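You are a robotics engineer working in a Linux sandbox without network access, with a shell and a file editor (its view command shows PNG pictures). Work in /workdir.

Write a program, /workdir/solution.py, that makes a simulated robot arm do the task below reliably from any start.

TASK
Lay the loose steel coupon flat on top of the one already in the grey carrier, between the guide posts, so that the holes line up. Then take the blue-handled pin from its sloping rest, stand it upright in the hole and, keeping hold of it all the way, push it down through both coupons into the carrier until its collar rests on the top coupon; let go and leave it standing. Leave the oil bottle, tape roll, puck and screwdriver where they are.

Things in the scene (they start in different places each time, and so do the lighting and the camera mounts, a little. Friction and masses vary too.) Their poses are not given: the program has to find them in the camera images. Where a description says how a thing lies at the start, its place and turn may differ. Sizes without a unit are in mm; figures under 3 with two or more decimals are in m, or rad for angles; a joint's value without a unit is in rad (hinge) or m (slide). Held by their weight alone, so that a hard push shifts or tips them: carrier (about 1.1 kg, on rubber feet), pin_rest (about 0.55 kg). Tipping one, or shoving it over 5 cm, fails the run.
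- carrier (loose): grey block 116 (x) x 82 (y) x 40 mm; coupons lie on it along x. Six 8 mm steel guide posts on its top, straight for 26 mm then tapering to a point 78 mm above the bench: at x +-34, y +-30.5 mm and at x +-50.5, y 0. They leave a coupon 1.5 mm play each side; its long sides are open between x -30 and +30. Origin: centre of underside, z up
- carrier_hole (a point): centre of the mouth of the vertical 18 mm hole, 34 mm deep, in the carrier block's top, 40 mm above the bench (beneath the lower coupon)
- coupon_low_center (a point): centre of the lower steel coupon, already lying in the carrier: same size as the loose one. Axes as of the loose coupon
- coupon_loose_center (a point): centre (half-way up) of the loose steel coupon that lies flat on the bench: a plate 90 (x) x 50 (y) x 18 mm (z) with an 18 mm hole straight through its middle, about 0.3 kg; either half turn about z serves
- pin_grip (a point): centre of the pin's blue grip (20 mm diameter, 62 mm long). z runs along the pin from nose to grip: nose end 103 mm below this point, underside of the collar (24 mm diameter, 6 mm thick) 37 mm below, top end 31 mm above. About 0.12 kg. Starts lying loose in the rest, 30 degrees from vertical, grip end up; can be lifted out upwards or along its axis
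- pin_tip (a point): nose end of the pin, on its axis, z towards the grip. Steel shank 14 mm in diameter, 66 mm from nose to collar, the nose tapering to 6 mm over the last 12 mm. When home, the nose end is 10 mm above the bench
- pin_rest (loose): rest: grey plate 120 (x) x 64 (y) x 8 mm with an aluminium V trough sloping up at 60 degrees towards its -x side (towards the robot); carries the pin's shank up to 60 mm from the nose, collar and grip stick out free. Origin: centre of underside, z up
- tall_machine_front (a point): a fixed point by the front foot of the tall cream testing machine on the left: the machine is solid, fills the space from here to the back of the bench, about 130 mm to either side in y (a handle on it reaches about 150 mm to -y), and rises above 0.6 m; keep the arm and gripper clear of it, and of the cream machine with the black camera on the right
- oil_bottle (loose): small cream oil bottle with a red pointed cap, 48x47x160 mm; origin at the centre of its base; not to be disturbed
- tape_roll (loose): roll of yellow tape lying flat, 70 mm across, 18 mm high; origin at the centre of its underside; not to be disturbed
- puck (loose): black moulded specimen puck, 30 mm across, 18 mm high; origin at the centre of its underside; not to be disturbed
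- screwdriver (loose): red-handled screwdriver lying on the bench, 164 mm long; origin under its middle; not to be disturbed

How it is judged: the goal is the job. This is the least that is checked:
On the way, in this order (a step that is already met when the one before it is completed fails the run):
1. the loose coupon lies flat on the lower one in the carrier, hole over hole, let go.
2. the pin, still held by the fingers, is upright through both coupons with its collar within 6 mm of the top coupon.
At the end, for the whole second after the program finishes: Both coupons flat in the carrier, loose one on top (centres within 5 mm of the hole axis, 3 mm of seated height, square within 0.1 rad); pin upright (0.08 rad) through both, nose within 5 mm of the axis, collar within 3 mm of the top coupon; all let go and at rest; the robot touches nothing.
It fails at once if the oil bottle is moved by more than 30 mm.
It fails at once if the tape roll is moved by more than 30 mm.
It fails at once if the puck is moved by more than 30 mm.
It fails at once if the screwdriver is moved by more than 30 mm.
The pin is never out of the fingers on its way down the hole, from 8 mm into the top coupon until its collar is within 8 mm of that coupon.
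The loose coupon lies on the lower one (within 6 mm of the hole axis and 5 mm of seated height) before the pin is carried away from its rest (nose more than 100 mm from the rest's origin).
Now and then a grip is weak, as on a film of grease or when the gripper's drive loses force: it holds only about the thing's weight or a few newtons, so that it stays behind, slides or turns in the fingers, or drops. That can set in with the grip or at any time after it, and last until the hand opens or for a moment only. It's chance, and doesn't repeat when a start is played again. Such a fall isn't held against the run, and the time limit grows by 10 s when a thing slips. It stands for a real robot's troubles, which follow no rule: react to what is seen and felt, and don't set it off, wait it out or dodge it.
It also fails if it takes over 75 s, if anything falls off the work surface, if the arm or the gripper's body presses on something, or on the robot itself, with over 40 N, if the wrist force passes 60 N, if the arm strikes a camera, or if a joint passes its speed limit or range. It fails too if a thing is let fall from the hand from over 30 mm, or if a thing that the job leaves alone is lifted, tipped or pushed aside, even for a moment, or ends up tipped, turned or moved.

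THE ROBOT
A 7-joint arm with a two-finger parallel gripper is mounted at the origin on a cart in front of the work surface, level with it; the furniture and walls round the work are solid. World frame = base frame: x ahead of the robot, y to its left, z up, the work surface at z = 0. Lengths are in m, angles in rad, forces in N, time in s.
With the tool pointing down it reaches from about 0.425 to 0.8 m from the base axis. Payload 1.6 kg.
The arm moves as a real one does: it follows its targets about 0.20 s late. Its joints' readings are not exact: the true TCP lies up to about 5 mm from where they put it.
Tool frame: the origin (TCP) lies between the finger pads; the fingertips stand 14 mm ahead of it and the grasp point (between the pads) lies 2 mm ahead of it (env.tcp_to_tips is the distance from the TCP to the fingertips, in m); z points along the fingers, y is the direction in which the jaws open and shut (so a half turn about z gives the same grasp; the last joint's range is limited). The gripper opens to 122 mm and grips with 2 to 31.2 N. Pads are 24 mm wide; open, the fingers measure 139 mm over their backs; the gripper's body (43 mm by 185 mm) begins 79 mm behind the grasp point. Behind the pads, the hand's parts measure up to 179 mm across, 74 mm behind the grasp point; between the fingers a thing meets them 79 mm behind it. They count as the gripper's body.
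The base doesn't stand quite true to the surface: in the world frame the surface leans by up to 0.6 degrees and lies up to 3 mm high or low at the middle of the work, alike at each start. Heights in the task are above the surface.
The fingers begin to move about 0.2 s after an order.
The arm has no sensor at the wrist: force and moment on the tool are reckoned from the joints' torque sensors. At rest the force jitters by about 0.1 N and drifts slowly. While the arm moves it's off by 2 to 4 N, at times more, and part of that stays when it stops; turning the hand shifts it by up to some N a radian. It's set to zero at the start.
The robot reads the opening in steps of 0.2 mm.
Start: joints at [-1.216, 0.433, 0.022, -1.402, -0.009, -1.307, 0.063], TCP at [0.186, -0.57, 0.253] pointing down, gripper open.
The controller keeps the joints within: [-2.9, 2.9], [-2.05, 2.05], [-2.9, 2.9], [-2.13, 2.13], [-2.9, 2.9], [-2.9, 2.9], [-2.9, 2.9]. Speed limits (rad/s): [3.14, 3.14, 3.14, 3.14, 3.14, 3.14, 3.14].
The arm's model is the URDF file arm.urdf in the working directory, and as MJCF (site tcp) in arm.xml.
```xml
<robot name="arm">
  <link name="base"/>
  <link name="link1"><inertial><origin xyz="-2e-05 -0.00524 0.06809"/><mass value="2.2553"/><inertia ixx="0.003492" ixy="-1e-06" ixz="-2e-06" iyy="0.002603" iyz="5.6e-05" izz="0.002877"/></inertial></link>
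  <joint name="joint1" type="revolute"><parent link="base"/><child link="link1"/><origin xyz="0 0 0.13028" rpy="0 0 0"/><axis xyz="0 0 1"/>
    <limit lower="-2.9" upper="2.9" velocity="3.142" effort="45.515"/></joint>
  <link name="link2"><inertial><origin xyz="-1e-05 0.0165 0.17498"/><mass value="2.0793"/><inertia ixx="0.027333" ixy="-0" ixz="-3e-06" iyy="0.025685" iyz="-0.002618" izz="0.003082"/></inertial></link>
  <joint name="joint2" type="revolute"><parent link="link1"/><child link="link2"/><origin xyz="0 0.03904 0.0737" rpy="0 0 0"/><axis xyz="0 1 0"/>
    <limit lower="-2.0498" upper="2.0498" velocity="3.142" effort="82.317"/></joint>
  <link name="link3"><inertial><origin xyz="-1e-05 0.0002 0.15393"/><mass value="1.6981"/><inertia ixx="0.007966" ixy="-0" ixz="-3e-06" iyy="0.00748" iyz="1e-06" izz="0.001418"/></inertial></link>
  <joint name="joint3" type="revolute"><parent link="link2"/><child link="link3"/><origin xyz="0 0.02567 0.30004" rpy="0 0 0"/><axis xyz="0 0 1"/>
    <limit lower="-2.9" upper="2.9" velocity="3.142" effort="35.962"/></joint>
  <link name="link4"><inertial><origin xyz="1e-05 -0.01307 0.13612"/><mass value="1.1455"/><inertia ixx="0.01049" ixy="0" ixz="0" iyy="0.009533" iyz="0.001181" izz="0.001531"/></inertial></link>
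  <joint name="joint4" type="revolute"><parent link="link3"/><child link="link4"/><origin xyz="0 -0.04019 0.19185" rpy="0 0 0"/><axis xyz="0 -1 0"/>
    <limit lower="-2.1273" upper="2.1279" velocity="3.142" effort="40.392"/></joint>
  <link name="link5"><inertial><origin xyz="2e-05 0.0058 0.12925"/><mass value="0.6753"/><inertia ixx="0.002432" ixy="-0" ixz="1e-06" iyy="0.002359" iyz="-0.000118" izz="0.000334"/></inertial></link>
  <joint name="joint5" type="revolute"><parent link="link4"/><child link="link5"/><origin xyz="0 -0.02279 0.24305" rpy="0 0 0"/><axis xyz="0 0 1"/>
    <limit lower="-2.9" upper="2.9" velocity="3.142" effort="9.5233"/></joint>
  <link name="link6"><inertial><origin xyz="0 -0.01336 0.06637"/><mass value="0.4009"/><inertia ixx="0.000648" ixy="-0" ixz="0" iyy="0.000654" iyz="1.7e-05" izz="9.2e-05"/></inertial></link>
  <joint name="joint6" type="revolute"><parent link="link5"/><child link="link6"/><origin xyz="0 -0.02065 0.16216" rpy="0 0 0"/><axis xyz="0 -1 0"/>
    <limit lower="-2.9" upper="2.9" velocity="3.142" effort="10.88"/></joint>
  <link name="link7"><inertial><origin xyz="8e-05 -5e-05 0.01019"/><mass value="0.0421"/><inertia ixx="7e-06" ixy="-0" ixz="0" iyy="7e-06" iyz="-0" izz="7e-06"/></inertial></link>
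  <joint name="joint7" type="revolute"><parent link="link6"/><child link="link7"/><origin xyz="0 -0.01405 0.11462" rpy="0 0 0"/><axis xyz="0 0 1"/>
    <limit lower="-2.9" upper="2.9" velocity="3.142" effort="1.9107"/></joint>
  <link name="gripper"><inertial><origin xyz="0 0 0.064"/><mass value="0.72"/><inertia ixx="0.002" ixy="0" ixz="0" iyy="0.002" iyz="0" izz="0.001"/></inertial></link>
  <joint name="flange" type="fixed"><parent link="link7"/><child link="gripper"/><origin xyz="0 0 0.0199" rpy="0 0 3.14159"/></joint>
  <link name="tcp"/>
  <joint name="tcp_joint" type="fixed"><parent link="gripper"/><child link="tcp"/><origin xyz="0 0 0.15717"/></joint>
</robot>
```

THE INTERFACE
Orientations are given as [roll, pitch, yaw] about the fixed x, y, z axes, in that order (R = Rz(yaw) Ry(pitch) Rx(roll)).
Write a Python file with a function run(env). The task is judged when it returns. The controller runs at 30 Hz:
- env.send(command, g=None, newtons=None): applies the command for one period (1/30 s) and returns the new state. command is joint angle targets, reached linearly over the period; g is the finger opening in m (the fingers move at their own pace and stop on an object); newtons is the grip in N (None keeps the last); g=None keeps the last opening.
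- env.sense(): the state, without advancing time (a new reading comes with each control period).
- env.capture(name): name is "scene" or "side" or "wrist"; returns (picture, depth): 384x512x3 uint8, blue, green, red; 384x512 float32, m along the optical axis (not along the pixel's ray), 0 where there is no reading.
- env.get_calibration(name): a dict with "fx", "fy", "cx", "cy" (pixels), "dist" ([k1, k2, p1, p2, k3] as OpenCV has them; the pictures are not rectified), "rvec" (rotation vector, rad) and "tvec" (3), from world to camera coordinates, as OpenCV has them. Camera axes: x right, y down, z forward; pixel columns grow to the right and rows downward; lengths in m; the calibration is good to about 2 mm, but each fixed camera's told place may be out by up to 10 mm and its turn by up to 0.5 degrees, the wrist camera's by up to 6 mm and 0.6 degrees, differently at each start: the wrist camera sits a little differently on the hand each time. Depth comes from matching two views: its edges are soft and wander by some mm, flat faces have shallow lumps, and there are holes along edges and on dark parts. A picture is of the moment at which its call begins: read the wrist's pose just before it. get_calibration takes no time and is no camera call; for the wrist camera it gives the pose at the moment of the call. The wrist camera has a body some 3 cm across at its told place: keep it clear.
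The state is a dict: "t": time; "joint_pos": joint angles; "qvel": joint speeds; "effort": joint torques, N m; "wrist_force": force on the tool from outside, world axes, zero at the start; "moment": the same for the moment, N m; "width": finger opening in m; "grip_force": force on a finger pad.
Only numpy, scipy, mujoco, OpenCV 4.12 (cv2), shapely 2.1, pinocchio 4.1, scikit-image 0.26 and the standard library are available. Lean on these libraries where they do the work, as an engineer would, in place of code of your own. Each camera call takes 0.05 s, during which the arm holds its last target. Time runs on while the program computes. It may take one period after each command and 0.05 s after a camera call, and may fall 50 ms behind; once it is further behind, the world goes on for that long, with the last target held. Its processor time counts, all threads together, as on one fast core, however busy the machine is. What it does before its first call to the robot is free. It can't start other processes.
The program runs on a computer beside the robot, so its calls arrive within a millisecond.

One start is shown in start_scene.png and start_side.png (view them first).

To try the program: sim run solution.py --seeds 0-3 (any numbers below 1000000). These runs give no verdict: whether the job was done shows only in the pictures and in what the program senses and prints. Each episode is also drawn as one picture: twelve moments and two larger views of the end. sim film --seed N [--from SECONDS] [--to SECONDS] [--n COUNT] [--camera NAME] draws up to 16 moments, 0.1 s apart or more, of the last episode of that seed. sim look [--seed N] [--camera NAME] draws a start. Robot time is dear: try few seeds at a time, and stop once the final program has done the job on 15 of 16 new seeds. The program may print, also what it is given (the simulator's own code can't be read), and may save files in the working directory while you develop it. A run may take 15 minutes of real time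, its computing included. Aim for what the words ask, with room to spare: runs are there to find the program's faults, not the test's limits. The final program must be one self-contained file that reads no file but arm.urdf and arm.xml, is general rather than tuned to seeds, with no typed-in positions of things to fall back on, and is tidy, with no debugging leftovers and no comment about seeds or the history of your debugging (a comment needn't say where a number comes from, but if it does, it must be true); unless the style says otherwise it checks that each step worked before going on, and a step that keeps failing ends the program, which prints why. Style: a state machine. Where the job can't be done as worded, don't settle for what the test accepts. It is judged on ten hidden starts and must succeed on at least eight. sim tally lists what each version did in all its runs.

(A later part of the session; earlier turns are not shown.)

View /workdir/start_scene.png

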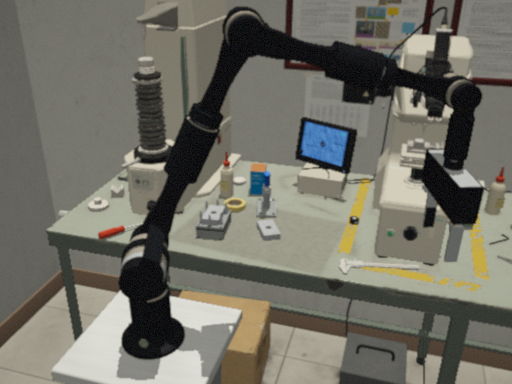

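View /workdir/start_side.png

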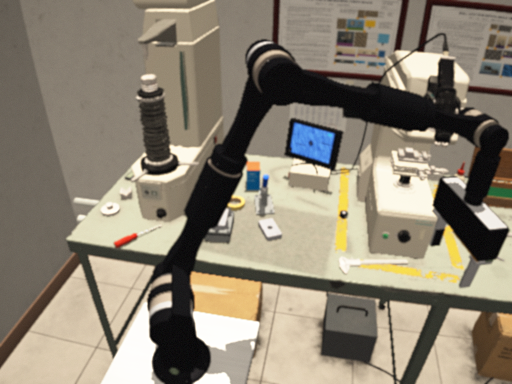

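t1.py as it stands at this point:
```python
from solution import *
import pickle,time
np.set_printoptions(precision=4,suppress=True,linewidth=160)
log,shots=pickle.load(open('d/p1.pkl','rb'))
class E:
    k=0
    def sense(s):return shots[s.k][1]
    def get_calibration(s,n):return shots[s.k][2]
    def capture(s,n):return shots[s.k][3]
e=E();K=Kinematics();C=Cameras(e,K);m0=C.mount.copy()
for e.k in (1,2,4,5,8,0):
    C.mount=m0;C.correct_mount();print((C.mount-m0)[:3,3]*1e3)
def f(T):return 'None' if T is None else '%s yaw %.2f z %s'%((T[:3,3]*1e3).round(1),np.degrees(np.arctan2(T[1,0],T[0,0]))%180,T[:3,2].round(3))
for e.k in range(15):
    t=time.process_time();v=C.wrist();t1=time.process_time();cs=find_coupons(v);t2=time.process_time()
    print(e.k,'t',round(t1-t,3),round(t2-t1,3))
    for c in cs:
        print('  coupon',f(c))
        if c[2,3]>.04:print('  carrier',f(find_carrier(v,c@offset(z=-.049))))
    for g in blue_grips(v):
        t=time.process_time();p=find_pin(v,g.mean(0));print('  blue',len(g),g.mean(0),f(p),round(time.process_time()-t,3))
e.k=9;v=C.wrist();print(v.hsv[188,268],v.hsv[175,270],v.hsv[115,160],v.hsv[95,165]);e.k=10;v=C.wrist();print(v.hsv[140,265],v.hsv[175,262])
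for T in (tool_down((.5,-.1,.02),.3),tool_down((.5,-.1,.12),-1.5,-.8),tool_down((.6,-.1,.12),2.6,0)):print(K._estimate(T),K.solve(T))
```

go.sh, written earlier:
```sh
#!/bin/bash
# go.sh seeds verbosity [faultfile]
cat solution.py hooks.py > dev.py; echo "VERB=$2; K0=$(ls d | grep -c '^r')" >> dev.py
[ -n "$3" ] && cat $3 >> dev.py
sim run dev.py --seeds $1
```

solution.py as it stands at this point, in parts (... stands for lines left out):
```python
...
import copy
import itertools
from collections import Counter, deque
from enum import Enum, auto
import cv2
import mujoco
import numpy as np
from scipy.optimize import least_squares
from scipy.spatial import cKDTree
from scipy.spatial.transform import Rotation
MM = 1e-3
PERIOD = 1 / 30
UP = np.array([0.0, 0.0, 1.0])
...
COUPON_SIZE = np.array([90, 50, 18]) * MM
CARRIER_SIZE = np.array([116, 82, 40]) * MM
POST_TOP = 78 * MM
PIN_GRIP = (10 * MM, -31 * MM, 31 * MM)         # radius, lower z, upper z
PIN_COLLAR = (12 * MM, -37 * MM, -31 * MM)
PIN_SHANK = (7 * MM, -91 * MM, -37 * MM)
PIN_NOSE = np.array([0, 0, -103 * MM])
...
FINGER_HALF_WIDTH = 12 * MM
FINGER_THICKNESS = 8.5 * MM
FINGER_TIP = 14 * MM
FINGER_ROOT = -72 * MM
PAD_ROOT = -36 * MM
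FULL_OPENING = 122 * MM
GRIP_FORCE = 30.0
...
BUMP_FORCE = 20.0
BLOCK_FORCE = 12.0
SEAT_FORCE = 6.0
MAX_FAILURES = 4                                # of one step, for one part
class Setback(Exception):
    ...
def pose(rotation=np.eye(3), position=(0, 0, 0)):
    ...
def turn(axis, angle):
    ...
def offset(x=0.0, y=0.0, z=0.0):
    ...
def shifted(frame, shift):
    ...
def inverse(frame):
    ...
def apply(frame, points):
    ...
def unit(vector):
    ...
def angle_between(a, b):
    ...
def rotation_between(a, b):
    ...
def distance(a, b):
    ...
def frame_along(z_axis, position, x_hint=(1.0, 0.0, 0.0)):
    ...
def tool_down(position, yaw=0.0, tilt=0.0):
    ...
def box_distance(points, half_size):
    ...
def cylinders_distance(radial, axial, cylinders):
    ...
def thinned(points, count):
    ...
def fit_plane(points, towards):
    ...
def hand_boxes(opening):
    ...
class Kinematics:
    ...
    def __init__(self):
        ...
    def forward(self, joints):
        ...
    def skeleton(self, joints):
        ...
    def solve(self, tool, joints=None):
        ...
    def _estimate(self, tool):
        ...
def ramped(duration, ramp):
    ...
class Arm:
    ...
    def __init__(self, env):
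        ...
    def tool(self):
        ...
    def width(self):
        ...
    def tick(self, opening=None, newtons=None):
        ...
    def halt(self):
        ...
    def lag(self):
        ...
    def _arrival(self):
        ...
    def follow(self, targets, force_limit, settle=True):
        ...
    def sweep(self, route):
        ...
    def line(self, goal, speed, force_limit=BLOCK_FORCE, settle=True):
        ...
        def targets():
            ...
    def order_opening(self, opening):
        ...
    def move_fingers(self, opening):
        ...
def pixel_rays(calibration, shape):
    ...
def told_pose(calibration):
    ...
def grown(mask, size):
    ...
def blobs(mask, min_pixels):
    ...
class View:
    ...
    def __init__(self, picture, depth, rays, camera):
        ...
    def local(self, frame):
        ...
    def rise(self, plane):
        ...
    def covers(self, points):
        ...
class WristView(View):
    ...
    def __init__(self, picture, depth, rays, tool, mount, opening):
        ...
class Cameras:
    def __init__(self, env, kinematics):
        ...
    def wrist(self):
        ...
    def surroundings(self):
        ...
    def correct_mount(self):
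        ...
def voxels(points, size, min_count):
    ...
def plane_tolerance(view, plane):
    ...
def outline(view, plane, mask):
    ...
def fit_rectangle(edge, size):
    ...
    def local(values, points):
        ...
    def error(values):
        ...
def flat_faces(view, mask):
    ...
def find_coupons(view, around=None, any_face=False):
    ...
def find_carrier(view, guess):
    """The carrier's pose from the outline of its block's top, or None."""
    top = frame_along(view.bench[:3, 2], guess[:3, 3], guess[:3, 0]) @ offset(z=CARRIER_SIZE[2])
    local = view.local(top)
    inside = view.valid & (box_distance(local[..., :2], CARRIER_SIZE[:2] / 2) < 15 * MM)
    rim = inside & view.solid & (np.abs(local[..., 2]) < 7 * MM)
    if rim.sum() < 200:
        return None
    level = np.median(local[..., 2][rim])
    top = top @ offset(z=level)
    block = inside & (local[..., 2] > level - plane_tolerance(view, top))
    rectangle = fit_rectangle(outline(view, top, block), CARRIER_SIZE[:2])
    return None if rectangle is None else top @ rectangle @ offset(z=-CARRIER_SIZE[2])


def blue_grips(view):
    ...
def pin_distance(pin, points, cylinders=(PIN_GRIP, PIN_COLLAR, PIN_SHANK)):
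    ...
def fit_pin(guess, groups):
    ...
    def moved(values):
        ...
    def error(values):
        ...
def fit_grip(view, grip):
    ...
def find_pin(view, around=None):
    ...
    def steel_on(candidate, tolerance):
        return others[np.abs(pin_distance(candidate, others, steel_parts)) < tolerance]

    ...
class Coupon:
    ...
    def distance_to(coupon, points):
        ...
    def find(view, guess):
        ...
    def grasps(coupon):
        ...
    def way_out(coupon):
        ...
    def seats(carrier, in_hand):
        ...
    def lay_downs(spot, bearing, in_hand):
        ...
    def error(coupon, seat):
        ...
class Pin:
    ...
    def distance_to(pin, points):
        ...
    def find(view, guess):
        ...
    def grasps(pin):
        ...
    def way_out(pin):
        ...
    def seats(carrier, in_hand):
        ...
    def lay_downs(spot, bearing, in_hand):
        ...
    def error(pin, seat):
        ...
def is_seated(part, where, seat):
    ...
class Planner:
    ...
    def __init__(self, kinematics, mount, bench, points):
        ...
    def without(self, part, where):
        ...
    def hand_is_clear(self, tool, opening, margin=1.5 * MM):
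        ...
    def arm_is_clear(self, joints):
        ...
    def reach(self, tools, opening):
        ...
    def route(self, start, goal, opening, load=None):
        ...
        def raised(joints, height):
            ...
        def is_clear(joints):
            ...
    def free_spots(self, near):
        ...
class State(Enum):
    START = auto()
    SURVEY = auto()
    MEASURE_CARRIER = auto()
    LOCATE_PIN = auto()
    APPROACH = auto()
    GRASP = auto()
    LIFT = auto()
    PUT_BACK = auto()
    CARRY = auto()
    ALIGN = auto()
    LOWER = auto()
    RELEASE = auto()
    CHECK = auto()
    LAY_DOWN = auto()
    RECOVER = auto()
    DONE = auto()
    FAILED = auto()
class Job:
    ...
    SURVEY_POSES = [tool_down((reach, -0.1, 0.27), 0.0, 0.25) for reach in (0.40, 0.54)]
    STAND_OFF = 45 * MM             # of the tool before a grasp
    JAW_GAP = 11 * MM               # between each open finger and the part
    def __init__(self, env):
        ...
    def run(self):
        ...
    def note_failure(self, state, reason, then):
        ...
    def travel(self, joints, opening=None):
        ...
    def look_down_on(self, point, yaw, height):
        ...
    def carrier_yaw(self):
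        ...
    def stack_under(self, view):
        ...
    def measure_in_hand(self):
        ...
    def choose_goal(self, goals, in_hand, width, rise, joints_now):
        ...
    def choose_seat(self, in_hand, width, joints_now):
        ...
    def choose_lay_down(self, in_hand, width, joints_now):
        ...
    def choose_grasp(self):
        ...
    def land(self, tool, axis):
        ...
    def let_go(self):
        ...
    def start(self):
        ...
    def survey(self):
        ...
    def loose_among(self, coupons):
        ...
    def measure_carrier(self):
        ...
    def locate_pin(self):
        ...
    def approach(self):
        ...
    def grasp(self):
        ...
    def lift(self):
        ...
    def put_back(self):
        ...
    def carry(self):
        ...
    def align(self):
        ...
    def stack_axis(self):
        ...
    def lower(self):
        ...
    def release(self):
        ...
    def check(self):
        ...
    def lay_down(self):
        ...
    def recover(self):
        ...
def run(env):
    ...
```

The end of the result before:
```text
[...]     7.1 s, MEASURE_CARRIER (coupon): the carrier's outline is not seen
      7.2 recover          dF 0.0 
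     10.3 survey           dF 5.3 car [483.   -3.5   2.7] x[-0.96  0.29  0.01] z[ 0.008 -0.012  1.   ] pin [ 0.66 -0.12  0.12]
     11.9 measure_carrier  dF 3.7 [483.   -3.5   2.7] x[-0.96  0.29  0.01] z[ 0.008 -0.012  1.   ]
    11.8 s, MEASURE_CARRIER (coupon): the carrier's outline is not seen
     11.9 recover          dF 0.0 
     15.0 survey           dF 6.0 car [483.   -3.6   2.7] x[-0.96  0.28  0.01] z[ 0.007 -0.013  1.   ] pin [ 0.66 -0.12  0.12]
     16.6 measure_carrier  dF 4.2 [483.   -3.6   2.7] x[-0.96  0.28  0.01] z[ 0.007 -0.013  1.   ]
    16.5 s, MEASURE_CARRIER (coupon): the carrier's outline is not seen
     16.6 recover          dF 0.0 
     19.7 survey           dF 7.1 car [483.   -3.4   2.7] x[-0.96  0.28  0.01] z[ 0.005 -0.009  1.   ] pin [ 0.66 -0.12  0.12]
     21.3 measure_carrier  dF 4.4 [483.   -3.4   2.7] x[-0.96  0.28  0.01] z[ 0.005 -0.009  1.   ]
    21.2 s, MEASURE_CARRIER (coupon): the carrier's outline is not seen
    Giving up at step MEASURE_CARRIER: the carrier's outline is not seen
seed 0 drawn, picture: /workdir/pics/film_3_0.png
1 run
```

```bash
cd /workdir; cat > rp.py <<'E'
from solution import *
import solution as S,pickle,sys
np.set_printoptions(precision=3,suppress=True,linewidth=170)
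K=Kinematics()
def load(k):return pickle.load(open('d/r%03d.pkl'%k,'rb'))
def view(sh):
    n,st,c,(im,dp),name,mount=sh
    return WristView(im,dp,pixel_rays(c,(384,512)),K.forward(st['joint_pos']),mount,st['width'])
def f(T):return 'None' if T is None else '%s yaw %.2f z %s'%((T[:3,3]*1e3).round(1),np.degrees(np.arctan2(T[1,0],T[0,0]))%180,T[:3,2].round(3))
def bright(im):return (255*(im/255.)**.6).astype('u1')
E
cat > t2.py <<'E'
from rp import *
log,shots=load(0)
sh=[s for s in shots if 'measure' in s[4]][0];v=view(sh)
c=find_coupons(v);c=[x for x in c if x[2,3]>.04][0]
old=S.fit_rectangle
def fr(e,size):
    I=np.zeros((768,768,3),'u1')
    for p in e:cv2.circle(I,(int(384+p[1]*5e3),int(384-p[0]*5e3)),1,(255,255,255))
    print(cv2.minAreaRect(e.astype('f')))
    cv2.imwrite('d/m.png',np.hstack([I,cv2.resize(bright(v.picture),None,fx=2,fy=2)]));return old(e,size)
S.fit_rectangle=fr
print(f(find_carrier(v,c@offset(z=-.049))))
E
python t2.py
```

View /workdir/d/m.png

```text
((0.0, 0.0), (0.0, 0.0), 0.0)
None
```

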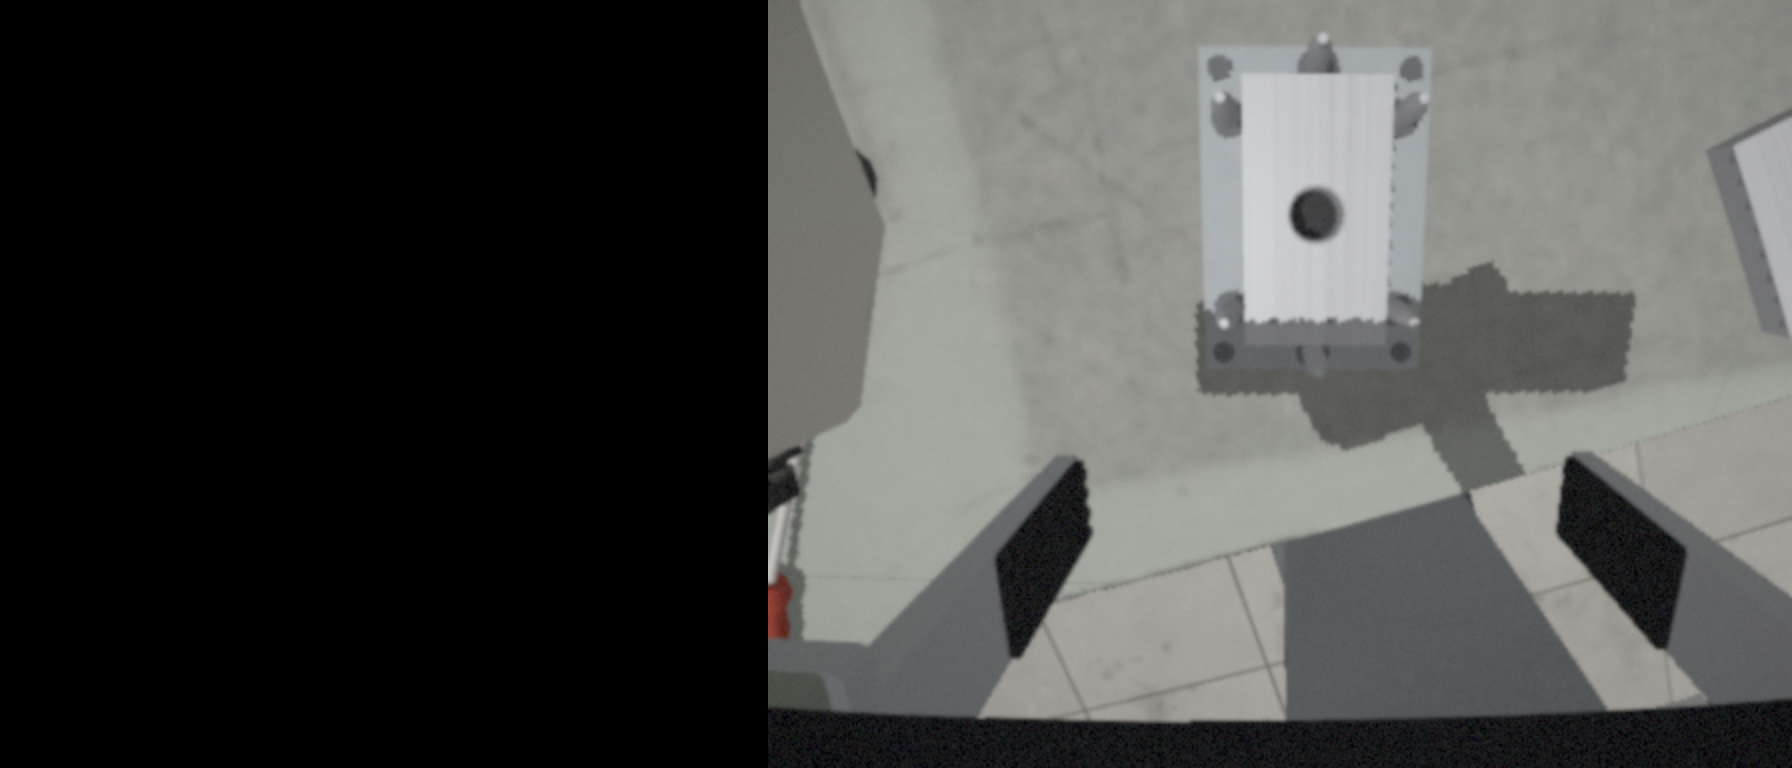

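```bash
cd /workdir; python - <<'E'
s=open('solution.py').read()
a="    inside = view.valid & (box_distance(local[..., :2], CARRIER_SIZE[:2] / 2) < 15 * MM)\n"
assert a in s
s=s.replace(a,"""    inside = (view.valid & (box_distance(local[..., :2], CARRIER_SIZE[:2] / 2) < 15 * MM)
              & (local[..., 2] < POST_TOP - CARRIER_SIZE[2]))
""")
open('solution.py','w').write(s)
E
python t1.py | grep carrier; python t2.py && python t2.py | grep -q yaw && ./go.sh 0-0 1
```

```text
  carrier [484.2  -4.3   3.4] yaw 163.01 z [ 0.007 -0.01   1.   ]
  carrier [484.2  -4.4   3.3] yaw 163.15 z [ 0.007 -0.01   1.   ]
  carrier [484.1  -4.7   3.4] yaw 163.11 z [ 0.007 -0.011  1.   ]
  carrier [485.1  -4.7   2.8] yaw 163.25 z [ 0.004 -0.012  1.   ]
  carrier [485.1  -4.9   2.8] yaw 163.49 z [ 0.004 -0.012  1.   ]
  carrier [484.   -4.3   2.8] yaw 163.01 z [ 0.012 -0.009  1.   ]
  carrier None
  carrier [486.1  -5.    4.3] yaw 163.05 z [ 0.006 -0.01   1.   ]
((0.0004179850220680237, -0.00012174248695373535), (0.11496651917695999, 0.08178941160440445), 0.21054954826831818)
[485.2  -4.4   2.7] yaw 163.25 z [ 0.003 -0.012  1.   ]
seed 0: ran (35.13 s, 0.92 s of it while the program computed)
  peaks (forces smoothed over 0.04 s; joint_speed as a share of its limit): {'wrist_N': 6.55, 'joint_speed': 0.47}
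  printed:
    REC 1
      3.1 start            dF 8.6 mount [  69.8   -10.95 -135.41]
      5.6 survey           dF 4.5 car [483.2  -3.3   2.6] x[-0.96  0.28  0.01] z[ 0.005 -0.013  1.   ] pin [ 0.66 -0.12  0.12]
      7.2 measure_carrier  dF 4.9 [485.5  -4.2   2.5] x[-0.96  0.29  0.01] z[ 0.004 -0.012  1.   ]
      8.7 approach         dF 4.2 [ 423.5 -210.4    9.3] x[ 0.98  0.18 -0.01] z[ 0.007 -0.008  1.   ] G [0.  0.  8.5] x[1. 0. 0.] z[ 0. -0. -1.]
     10.6 grasp            dF 3.2 hand [ 0.4 -0.2  8.5] x[1. 0. 0.] z[ 0.001  0.002 -1.   ] w49.8 g30
     11.6 lift             dF 7.4 hand [ 0.5 -0.2  8.5] x[1. 0. 0.] z[ 0.     0.002 -1.   ] w49.8 g30
     13.9 carry            dF 5.6 
     15.0 align            dF 2.1 hand [ 0.5 -0.1  8.5] x[ 1.    0.01 -0.  ] z[-0.001  0.002 -1.   ] w49.8 g30
          seated? coupon:lower [0.09 0.24 0.21]
     16.9 lower            dF 9.3 hand [ 0.4 -0.1  8.5] x[1. 0. 0.] z[ 0.     0.002 -1.   ] w49.8 g30
     18.5 release          dF 8.6 
          seated? coupon:check [0.59 0.17 0.72]
     18.7 check            dF 0.0 
     20.5 locate_pin       dF 4.2 
     22.4 approach         dF 3.3 [ 659.4 -118.5  120.2] x[0.87 0.09 0.48] z[-0.486  0.124  0.865] G [ 0. -0. -8.] x[ 0.95 -0.3  -0.  ] z[ 0. -0. -1.]
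     24.2 grasp            dF 4.1 hand [ 0.1  0.1 -8. ] x[ 0.95 -0.3  -0.01] z[-0.001  0.014 -1.   ] w19.3 g30
     25.7 lift             dF 3.8 hand [ 0.2  0.2 -8.1] x[ 0.95 -0.3  -0.  ] z[ 0.001  0.007 -1.   ] w19.3 g30
     27.5 carry            dF 3.7 
     28.8 align            dF 3.7 hand [ 0.2  0.1 -8. ] x[ 0.95 -0.3  -0.01] z[-0.004  0.009 -1.   ] w19.3 g30
          seated? pin:lower [2.61 0.05 0.92]
     32.1 lower            dF 8.2 hand [ 0.4  0.1 -8. ] x[ 0.95 -0.3  -0.02] z[-0.018  0.009 -1.   ] w19.3 g30
     33.7 release          dF 9.7 
          seated? pin:check [1.09 0.04 0.2 ]
     33.7 check            dF 0.0 
    Done: the coupons are stacked and the pin is home.
seed 0 drawn, picture: /workdir/pics/film_4_0.png
1 run
```

View /workdir/pics/film_4_0.png

```bash
cd /workdir; cat > t3.py <<'E'
from rp import *
k=int(sys.argv[1]);log,shots=load(k)
ws=[s for s in shots if s[0]=='wrist'][int(sys.argv[2]):][:16]
ims=[]
for s in ws:
    im=bright(s[3][0]);cv2.putText(im,'%s %.1f'%(s[4],s[1]['t']),(5,20),0,.6,(0,255,255),2);ims.append(im)
while len(ims)%4:ims.append(ims[0]*0)
cv2.imwrite('d/m.png',np.vstack([np.hstack(ims[i:i+4]) for i in range(0,len(ims),4)]))
E
python t3.py 1 3
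cat > t4.py <<'E'
from rp import *
log,shots=load(int(sys.argv[1]))
L=[l for l in log if l[2]==sys.argv[2]]
for q,s,n in L[int(sys.argv[3])::int(sys.argv[4])]:
    a=K.forward(q)[:3,3]*1e3;b=K.forward(s['joint_pos'])[:3,3]*1e3
    print('%.2f'%s['t'],b.round(1),(b-a).round(1),s['wrist_force'].round(1),round(s['width']*1e3,1),round(s['grip_force'],1))
E
python t4.py 1 coupon:lower 0 2; echo; python t4.py 1 pin:lower 0 3
```

View /workdir/d/m.png

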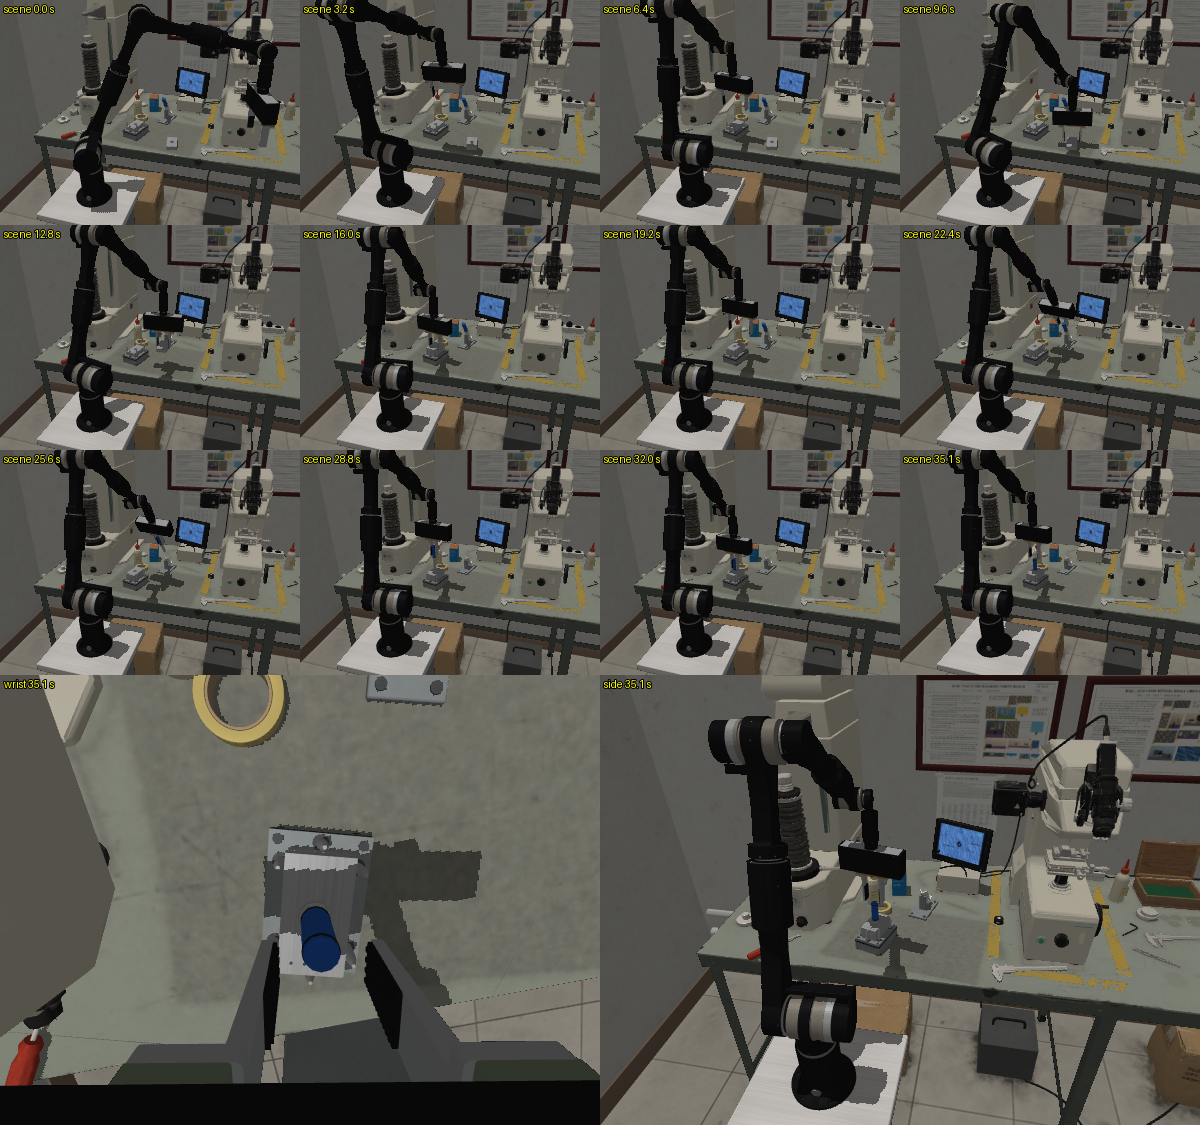

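```text
15.04 [485.8  -4.9 103.2] [0.5 0.4 0.2] [-5.7 -1.4 -4.2] 49.8 30.0
15.11 [485.6  -4.9 103.2] [0.4 0.4 0.8] [-5.8 -1.7 -3.8] 49.8 30.0
15.18 [485.6  -4.8 103.1] [0.4 0.5 2.4] [-6.1 -1.7 -3.6] 49.8 30.0
15.24 [485.6  -4.8 102.6] [0.3 0.4 4.2] [-5.6 -1.7 -3.3] 49.8 30.0
15.31 [485.3  -4.8 101.4] [0.  0.4 5.3] [-5.3 -2.3 -3.4] 49.8 30.0
15.38 [485.2  -4.8  99.7] [-0.   0.4  5.9] [-5.9 -2.2 -3.9] 49.8 30.0
15.44 [485.2  -4.9  97.7] [-0.   0.3  6.2] [-6.2 -1.8 -3.8] 49.8 30.0
15.51 [485.2  -4.8  95.5] [-0.   0.3  6.4] [-6.5 -1.6 -3.4] 49.8 30.0
15.57 [485.2  -4.9  93.3] [-0.   0.2  6.4] [-5.3 -2.6 -3.3] 49.8 30.0
15.64 [485.2  -4.9  91. ] [-0.   0.2  6.5] [-3.6 -1.  -3.9] 49.8 30.0
15.71 [485.3  -4.9  88.8] [-0.   0.2  6.3] [-3.7 -0.1 -2.5] 49.8 30.0
15.78 [485.3  -5.   86.5] [-0.   0.1  5.2] [-5.2 -0.3 -3.9] 49.8 30.0
15.84 [485.2  -4.9  84.4] [-0.1  0.2  3.3] [-6.6 -1.1 -3.3] 49.8 30.0
15.91 [485.2  -4.9  82.9] [-0.1  0.1  1.9] [-6.8 -0.  -3.4] 49.8 30.0
15.97 [485.2  -5.   82. ] [-0.1  0.1  1.2] [-6.1  0.4 -3.4] 49.8 30.0
16.04 [485.3  -4.9  81.5] [0.  0.1 1.2] [-5.9 -0.3 -3.1] 49.8 30.0
16.11 [485.4  -5.   81.1] [0.1 0.1 1.4] [-6.2 -0.  -3.1] 49.8 30.0
16.18 [485.4  -5.   80.7] [0.1 0.1 1.5] [-6.1 -0.1 -3.4] 49.8 30.0
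16.24 [485.3  -4.9  80.2] [0.1 0.1 1.5] [-6.1 -0.3 -2.6] 49.8 30.0
16.31 [485.3  -5.   79.7] [0.1 0.1 1.5] [-6.6 -0.7 -2.7] 49.8 30.0
16.38 [485.3  -4.9  79.2] [0.1 0.1 1.5] [-7.  -0.7 -2.5] 49.8 30.0
16.44 [485.3  -5.   78.7] [0.  0.1 1.5] [-6.3 -0.6 -3. ] 49.8 30.0
16.51 [485.3  -5.   78.3] [0.  0.  1.7] [-5.6 -0.3 -2.5] 49.8 30.0
16.57 [485.3  -5.   78.3] [0.  0.  2.1] [-5.6 -0.3 -0.1] 49.8 30.0
16.64 [485.3  -5.   78.3] [0.1 0.  2.2] [-5.9  0.1  1.4] 49.8 30.0
16.71 [485.3  -5.   78.3] [-0.  0. -0.] [-6.8  0.2  4.1] 49.8 30.0
16.77 [485.3  -5.   78.2] [-0.  0. -0.] [-7.1  0.2  4.8] 49.8 30.0

28.87 [486.1  -5.1 180.8] [0.  0.3 0.2] [-5.2 -0.4 -0.6] 19.3 30.0
28.97 [486.1  -5.3 180.7] [0.  0.1 1.4] [-5.2 -0.8 -0.4] 19.3 30.0
29.07 [486.2  -5.4 180.2] [ 0.1 -0.1  4.1] [-5.2 -1.  -0.4] 19.3 30.0
29.17 [486.2  -5.4 178.3] [ 0.1 -0.1  5.6] [-5.9 -2.  -0.6] 19.3 30.0
29.27 [486.1  -5.4 175.4] [ 0.  -0.1  6.2] [-5.3 -1.8 -1.1] 19.3 30.0
29.37 [486.   -5.4 172.1] [ 0.  -0.2  6.4] [-5.7 -1.5 -0.5] 19.3 30.0
29.47 [486.   -5.4 168.8] [ 0.  -0.2  6.5] [-5.2 -1.6 -1.3] 19.3 30.0
29.57 [486.   -5.4 165.4] [ 0.  -0.3  6.5] [-6.9 -1.  -0.1] 19.3 30.0
29.67 [486.   -5.4 161.9] [ 0.  -0.3  6.5] [-5.4 -1.6 -1.7] 19.3 30.0
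29.77 [486.   -5.4 158.5] [ 0.  -0.3  6.5] [-5.9 -0.8 -0.9] 19.3 30.0
29.87 [486.   -5.4 155. ] [ 0.  -0.4  6.5] [-6.5 -0.9 -0.1] 19.3 30.0
29.97 [486.   -5.4 151.6] [ 0.  -0.4  6.6] [-6.6 -0.9  0.2] 19.3 30.0
30.07 [486.   -5.5 148.2] [ 0.  -0.4  6.6] [-5.4 -2.5 -0.6] 19.3 30.0
30.17 [486.   -5.5 144.7] [ 0.  -0.5  6.5] [-5.  -1.  -0.4] 19.3 30.0
30.27 [486.   -5.5 141.3] [ 0.  -0.5  6.6] [-5.8 -1.3  0.2] 19.3 30.0
30.37 [486.   -5.5 137.8] [ 0.  -0.6  6.6] [-4.9 -1.4 -1.2] 19.3 30.0
30.47 [486.   -5.5 134.4] [ 0.  -0.6  6.6] [-4.5 -2.  -0.4] 19.3 30.0
30.57 [485.9  -5.5 130.9] [ 0.  -0.7  6.6] [-5.7 -2.4 -0.6] 19.3 30.0
30.67 [486.   -5.1 127.5] [ 0.1 -0.3  6.6] [-6.  -1.2  0.1] 19.3 30.0
30.77 [486.  -5. 124.] [ 0.1 -0.2  6.6] [-6.5 -1.6  0.4] 19.3 30.0
30.87 [486.   -4.8 120.6] [ 0.1 -0.   6.6] [-5.9 -2.   0.7] 19.3 30.0
30.97 [486.   -4.7 117.1] [0.1 0.  5.9] [-6.8 -1.8 -0.7] 19.3 30.0
31.07 [485.9  -4.6 113.9] [-0.   0.1  3.4] [-6.  -2.3 -1. ] 19.3 30.0
31.17 [485.8  -4.6 111.9] [-0.1  0.1  1.5] [-5.3 -1.6 -0.3] 19.3 30.0
31.27 [485.9  -4.6 111. ] [0.  0.1 1.2] [-4.7 -1.8 -1.2] 19.3 30.0
31.37 [486.   -4.6 110.4] [0.1 0.1 1.4] [-5.2 -1.9 -0.7] 19.3 30.0
31.47 [485.9  -4.6 109.7] [0.1 0.1 1.5] [-5.5 -1.4 -0.8] 19.3 30.0
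31.57 [485.9  -4.6 108.9] [0.1 0.1 1.5] [-5.8 -1.6 -0.5] 19.3 30.0
31.67 [485.9  -4.6 108.1] [0.  0.1 1.5] [-5.7 -1.7 -0.3] 19.3 30.0
31.77 [486.   -4.7 107.7] [0.2 0.  1.8] [-6.2 -1.3  1.2] 19.3 30.0
31.87 [486.3  -4.7 107.6] [ 0.4 -0.   2.1] [-6.6 -1.5  4.3] 19.3 30.0
31.97 [486.6  -4.8 107.6] [ 0.1 -0.   0. ] [-7.  -1.5  6.7] 19.3 30.0
32.07 [486.6  -4.8 107.6] [ 0.1 -0.  -0. ] [-6.9 -1.3  7. ] 19.3 30.0
```

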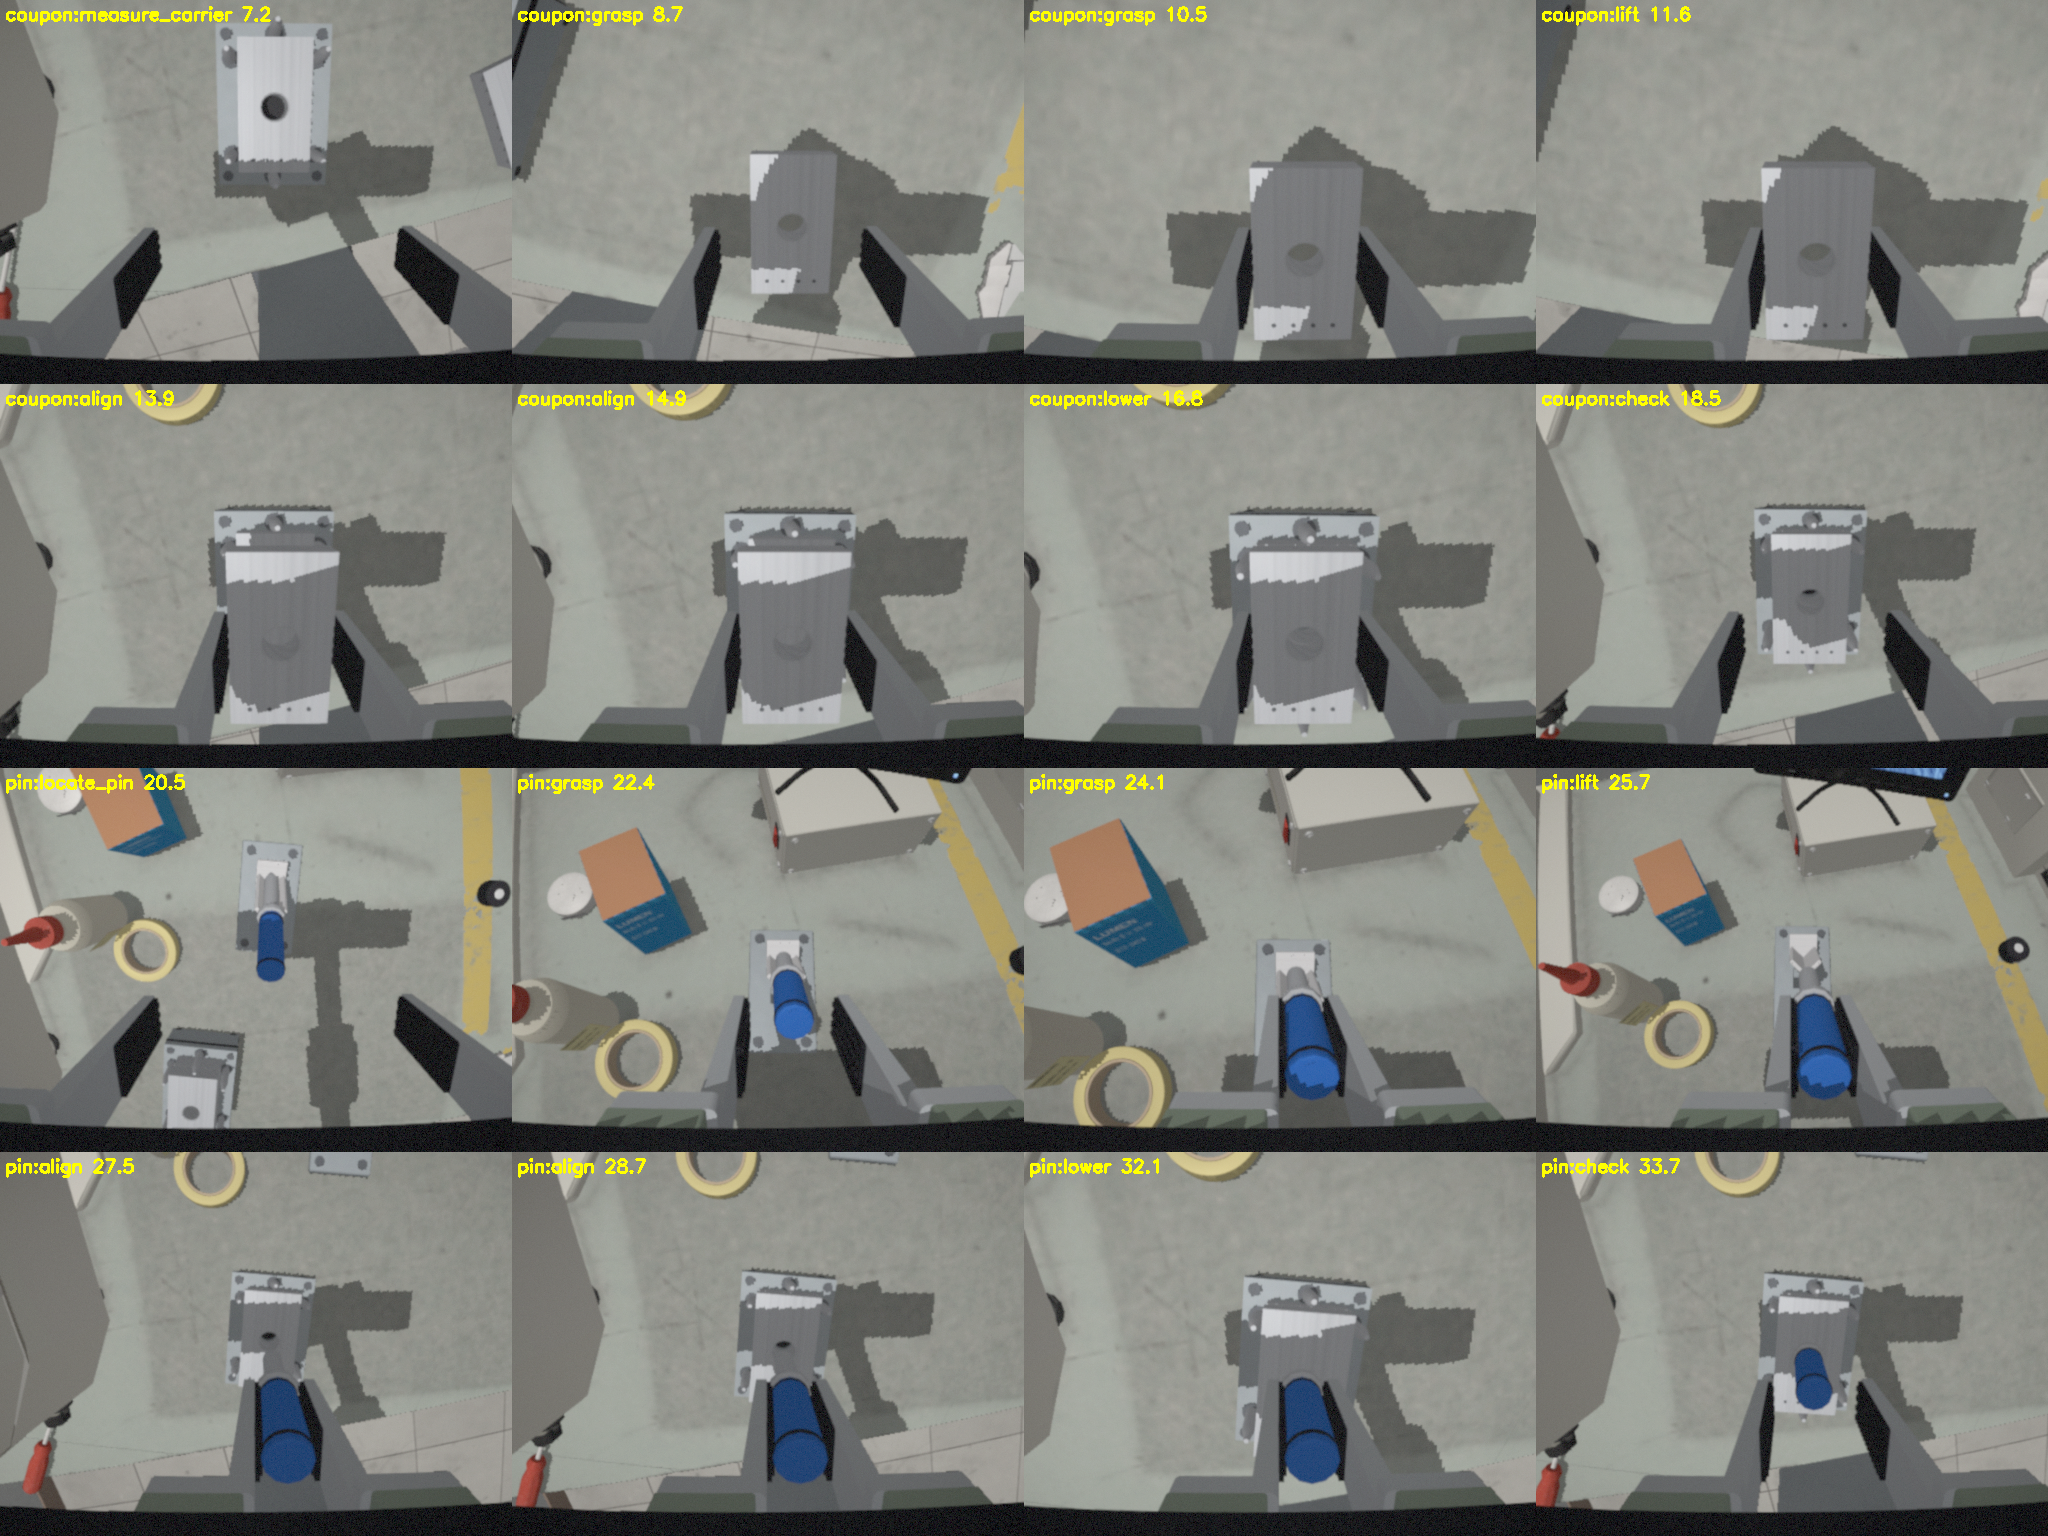

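```bash
cd /workdir; python - <<'E'
s=open('solution.py').read()
a="""        return others[np.abs(pin_distance(candidate, others, steel_parts)) < tolerance]
"""
assert a in s
s=s.replace(a,"""        # Points level with the collar's underside may belong to what it rests on.
        clear = np.abs(apply(inverse(candidate), others)[:, 2] - PIN_COLLAR[1]) > 3 * MM
        return others[clear & (np.abs(pin_distance(candidate, others, steel_parts)) < tolerance)]
""")
open('solution.py','w').write(s)
E
cat > t5.py <<'E'
from rp import *
log,shots=load(int(sys.argv[1]))
for sh in shots:
    if sh[4].startswith('pin') and sh[0]=='wrist':
        v=view(sh);p=find_pin(v)
        print(sh[4],f(p),None if p is None else (apply(inverse(v.tool)@p,PIN_NOSE)*1e3).round(1),[f(c) for c in find_coupons(v) if c[2,3]>.06])
E
python t5.py 1; ./go.sh 1-4 0
```

```text
pin:locate_pin [ 659.4 -118.5  120.1] yaw 5.74 z [-0.486  0.124  0.865] [ 72.2   2.8 188. ] ['[486.7  -5.3  71. ] yaw 164.87 z [ 0.001 -0.008  1.   ]']
pin:grasp [ 659.7 -118.8  119.8] yaw 3.70 z [-0.488  0.132  0.863] [  0.6   1.7 140.5] []
pin:grasp [ 659.7 -119.1  120. ] yaw 3.67 z [-0.492  0.119  0.862] [ 0.2 -1.3 94.9] []
pin:lift [ 612.7 -106.3  207.3] yaw 3.74 z [-0.489  0.125  0.863] [ 0.1 -0.6 94.9] []
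pin:align [486.2  -5.9 225.7] yaw 0.15 z [-0.006 -0.01   1.   ] [ 0.9 -0.6 95. ] ['[485.8  -4.3  69.7] yaw 164.03 z [ 0.001 -0.011  1.   ]']
pin:align [486.4  -4.8 189. ] yaw 0.01 z [ 0.006 -0.013  1.   ] [ 0.6 -0.8 95. ] ['[485.9  -4.4  69.6] yaw 163.83 z [ 0.001 -0.01   1.   ]']
pin:lower [486.9  -4.9 115.7] yaw 0.32 z [ 0.002 -0.014  1.   ] [ 0.7 -1.2 94.9] ['[485.4  -4.9  69.7] yaw 164.02 z [ 0.003 -0.011  1.   ]']
pin:check [486.7  -4.5 115.7] yaw 0.07 z [ 0.017 -0.011  1.   ] [ -0.6  -0.7 154. ] ['[485.8  -4.3  69.6] yaw 163.75 z [ 0.001 -0.013  1.   ]']
seed 1: ran (41.59 s, 1.34 s of it while the program computed)
  peaks (forces smoothed over 0.04 s; joint_speed as a share of its limit): {'wrist_N': 10.27, 'joint_speed': 0.47}
  printed:
    REC 2
      5.7 survey           dF 2.2 car [498.6 -17.2   2. ] x[ 0.97  0.25 -0.01] z[ 0.008 -0.007  1.   ] pin [ 0.56 -0.14  0.12]
      8.9 approach         dF 3.8 [ 429.5 -179.6   10.3] x[ 0.99  0.1  -0.01] z[ 0.008 -0.004  1.   ] G [0.  0.  8.5] x[1. 0. 0.] z[ 0. -0. -1.]
          seated? coupon:lower [0.36 0.36 0.41]
     16.8 lower            dF 9.9 hand [ 0.5 -0.2  8.5] x[1.   0.01 0.  ] z[ 0.003  0.    -1.   ] w49.8 g30
          seated? coupon:check [0.16 0.29 0.11]
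     21.6 approach         dF13.7 [ 564.  -138.3  120.2] x[0.88 0.1  0.47] z[-0.477  0.145  0.867] G [-0. -0. -8.] x[ 0.94 -0.35  0.  ] z[-0. -0. -1.]
    21.6 s, GRASP (pin): it is not where it was seen
    22.4 s, RECOVER (pin): a straight move leaves the arm's reach
     25.7 survey           dF 3.2 car [500.1 -17.9   2.5] x[ 0.96  0.26 -0.01] z[ 0.007 -0.005  1.   ] pin [ 0.57 -0.13  0.11]
     28.6 approach         dF 3.3 [ 568.5 -132.8  111.4] x[0.8  0.31 0.51] z[-0.6    0.384  0.702] G [-0. -0. -8.] x[ 0.67 -0.65 -0.34] z[-0.246  0.238 -0.94 ]
          seated? pin:lower [ 0.34 -0.04  0.3 ]
     38.6 lower            dF 5.1 hand [-2.6 -0.  -7.5] x[ 0.67 -0.7  -0.25] z[-0.341  0.003 -0.94 ] w19.3 g30
          seated? pin:check [ 0.46 -0.02  0.29]
    Done: the coupons are stacked and the pin is home.
seed 2: ran (34.87 s, 0.98 s of it while the program computed)
  peaks (forces smoothed over 0.04 s; joint_speed as a share of its limit): {'wrist_N': 5.76, 'joint_speed': 0.45}
  printed:
    REC 2
      5.7 survey           dF 4.1 car [515.4 -87.5   3.1] x[-0.97  0.23  0.  ] z[0.003 0.001 1.   ] pin [ 0.59 -0.22  0.12]
      8.8 approach         dF 4.8 [ 497.7 -280.4   11.9] x[-0.85  0.52  0.  ] z[ 0.003 -0.002  1.   ] G [0.  0.  8.5] x[-1.  0.  0.] z[ 0.  0. -1.]
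          seated? coupon:lower [ 0.51 -0.33  0.31]
     16.9 lower            dF 8.4 hand [0.3 0.  8.6] x[-1. -0. -0.] z[ 0.003 -0.    -1.   ] w49.8 g30
          seated? coupon:check [ 0.5  -0.11  0.03]
     21.8 approach         dF 2.9 [ 595.6 -224.7  120.7] x[0.88 0.11 0.46] z[-0.476  0.163  0.864] G [ 0. -0. -8.] x[ 0.92 -0.39  0.  ] z[-0. -0. -1.]
          seated? pin:lower [ 0.74 -0.49  0.16]
     31.9 lower            dF 6.4 hand [ 0.1 -0.2 -7.9] x[ 0.92 -0.39 -0.  ] z[-0.003 -0.007 -1.   ] w19.3 g30
          seated? pin:check [ 1.01 -0.45  0.95]
    Done: the coupons are stacked and the pin is home.
seed 3: ran (43.84 s, 1.36 s of it while the program computed)
  peaks (forces smoothed over 0.04 s; joint_speed as a share of its limit): {'wrist_N': 12.97, 'joint_speed': 0.56}
  printed:
    REC 2
      5.7 survey           dF 3.9 car [437.1 -15.    2.3] x[ 1.    0.06 -0.01] z[ 0.008 -0.011  1.   ] pin [ 0.57 -0.07  0.12]
      9.1 approach         dF 4.3 [ 460.4 -207.1    9.1] x[-0.99  0.11  0.01] z[ 0.006 -0.005  1.   ] G [0.  0.  8.5] x[-1.  0.  0.] z[ 0.  0. -1.]
          seated? coupon:lower [0.62 0.33 0.37]
     16.8 lower            dF 7.8 hand [ 0.5 -0.1  8.4] x[-1. -0. -0.] z[ 0.003  0.003 -1.   ] w49.8 g30
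          seated? coupon:check [0.3  0.15 0.52]
     21.8 approach         dF13.0 [568.6 -69.8 120.4] x[ 0.88 -0.08  0.48] z[-0.483 -0.135  0.865] G [-0. -0. -8.] x[0.95 0.31 0.  ] z[-0. -0. -1.]
    21.8 s, GRASP (pin): it is not where it was seen
     27.0 survey           dF 4.0 car [437.8 -15.9   2.7] x[-1.   -0.05  0.01] z[ 0.007 -0.008  1.   ] pin [ 0.57 -0.08  0.11]
     31.1 approach         dF 3.9 [568.7 -78.5 112.7] x[ 0.79 -0.28  0.54] z[-0.607 -0.348  0.715] G [ 0.  0. -8.] x[0.77 0.64 0.  ] z[ 0. -0. -1.]
          seated? pin:lower [0.41 0.3  0.26]
     40.8 lower            dF 8.9 hand [ 0.2 -0.  -8. ] x[0.77 0.64 0.  ] z[ 0.002  0.002 -1.   ] w19.3 g30
          seated? pin:check [0.93 0.08 0.81]
    Done: the coupons are stacked and the pin is home.
seed 4: ran (45.58 s, 1.39 s of it while the program computed)
  peaks (forces smoothed over 0.04 s; joint_speed as a share of its limit): {'wrist_N': 9.34, 'joint_speed': 0.46}
  printed:
    REC 2
      5.7 survey           dF 2.6 car [474.8  19.7   1.4] x[-0.97  0.25  0.01] z[ 0.006 -0.006  1.   ] pin [ 0.6  -0.17  0.12]
      9.0 approach         dF 3.9 [ 456.5 -147.9    9.3] x[-1.    0.04  0.01] z[ 0.009 -0.007  1.   ] G [0.  0.  8.5] x[-1.  0.  0.] z[ 0.  0. -1.]
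          seated? coupon:lower [0.63 0.57 0.29]
     16.9 lower            dF10.1 hand [ 0.7 -0.2  8.4] x[-1. -0. -0.] z[ 0.004 -0.001 -1.   ] w49.8 g30
          seated? coupon:check [0.24 0.36 0.28]
     22.1 approach         dF12.0 [ 604.5 -170.3  119.6] x[0.88 0.11 0.46] z[-0.473  0.168  0.865] G [-0.  0. -8.] x[ 0.92 -0.4  -0.  ] z[-0. -0. -1.]
    22.1 s, GRASP (pin): it is not where it was seen
     26.9 survey           dF 3.3 car [476.9  19.4   2.3] x[ 0.97 -0.25 -0.01] z[ 0.006 -0.006  1.   ] pin [ 0.61 -0.17  0.11]
     32.5 approach         dF 4.3 [ 606.7 -165.7  110.4] x[0.79 0.32 0.51] z[-0.608  0.386  0.694] G [ 0. -0. -8.] x[ 0.89 -0.31 -0.34] z[-0.323  0.113 -0.94 ]
          seated? pin:lower [0.42 0.21 0.21]
     42.5 lower            dF 6.2 hand [-2.3 -0.  -5.7] x[ 0.88 -0.33 -0.33] z[-0.351  0.001 -0.936] w19.3 g30
          seated? pin:check [0.33 0.17 0.16]
    Done: the coupons are stacked and the pin is home.
seed 1 drawn, picture: /workdir/pics/film_8_1.png
seed 2 drawn, picture: /workdir/pics/film_8_2.png
seed 3 drawn, picture: /workdir/pics/film_8_3.png
seed 4 drawn, picture: /workdir/pics/film_8_4.png
4 run
```

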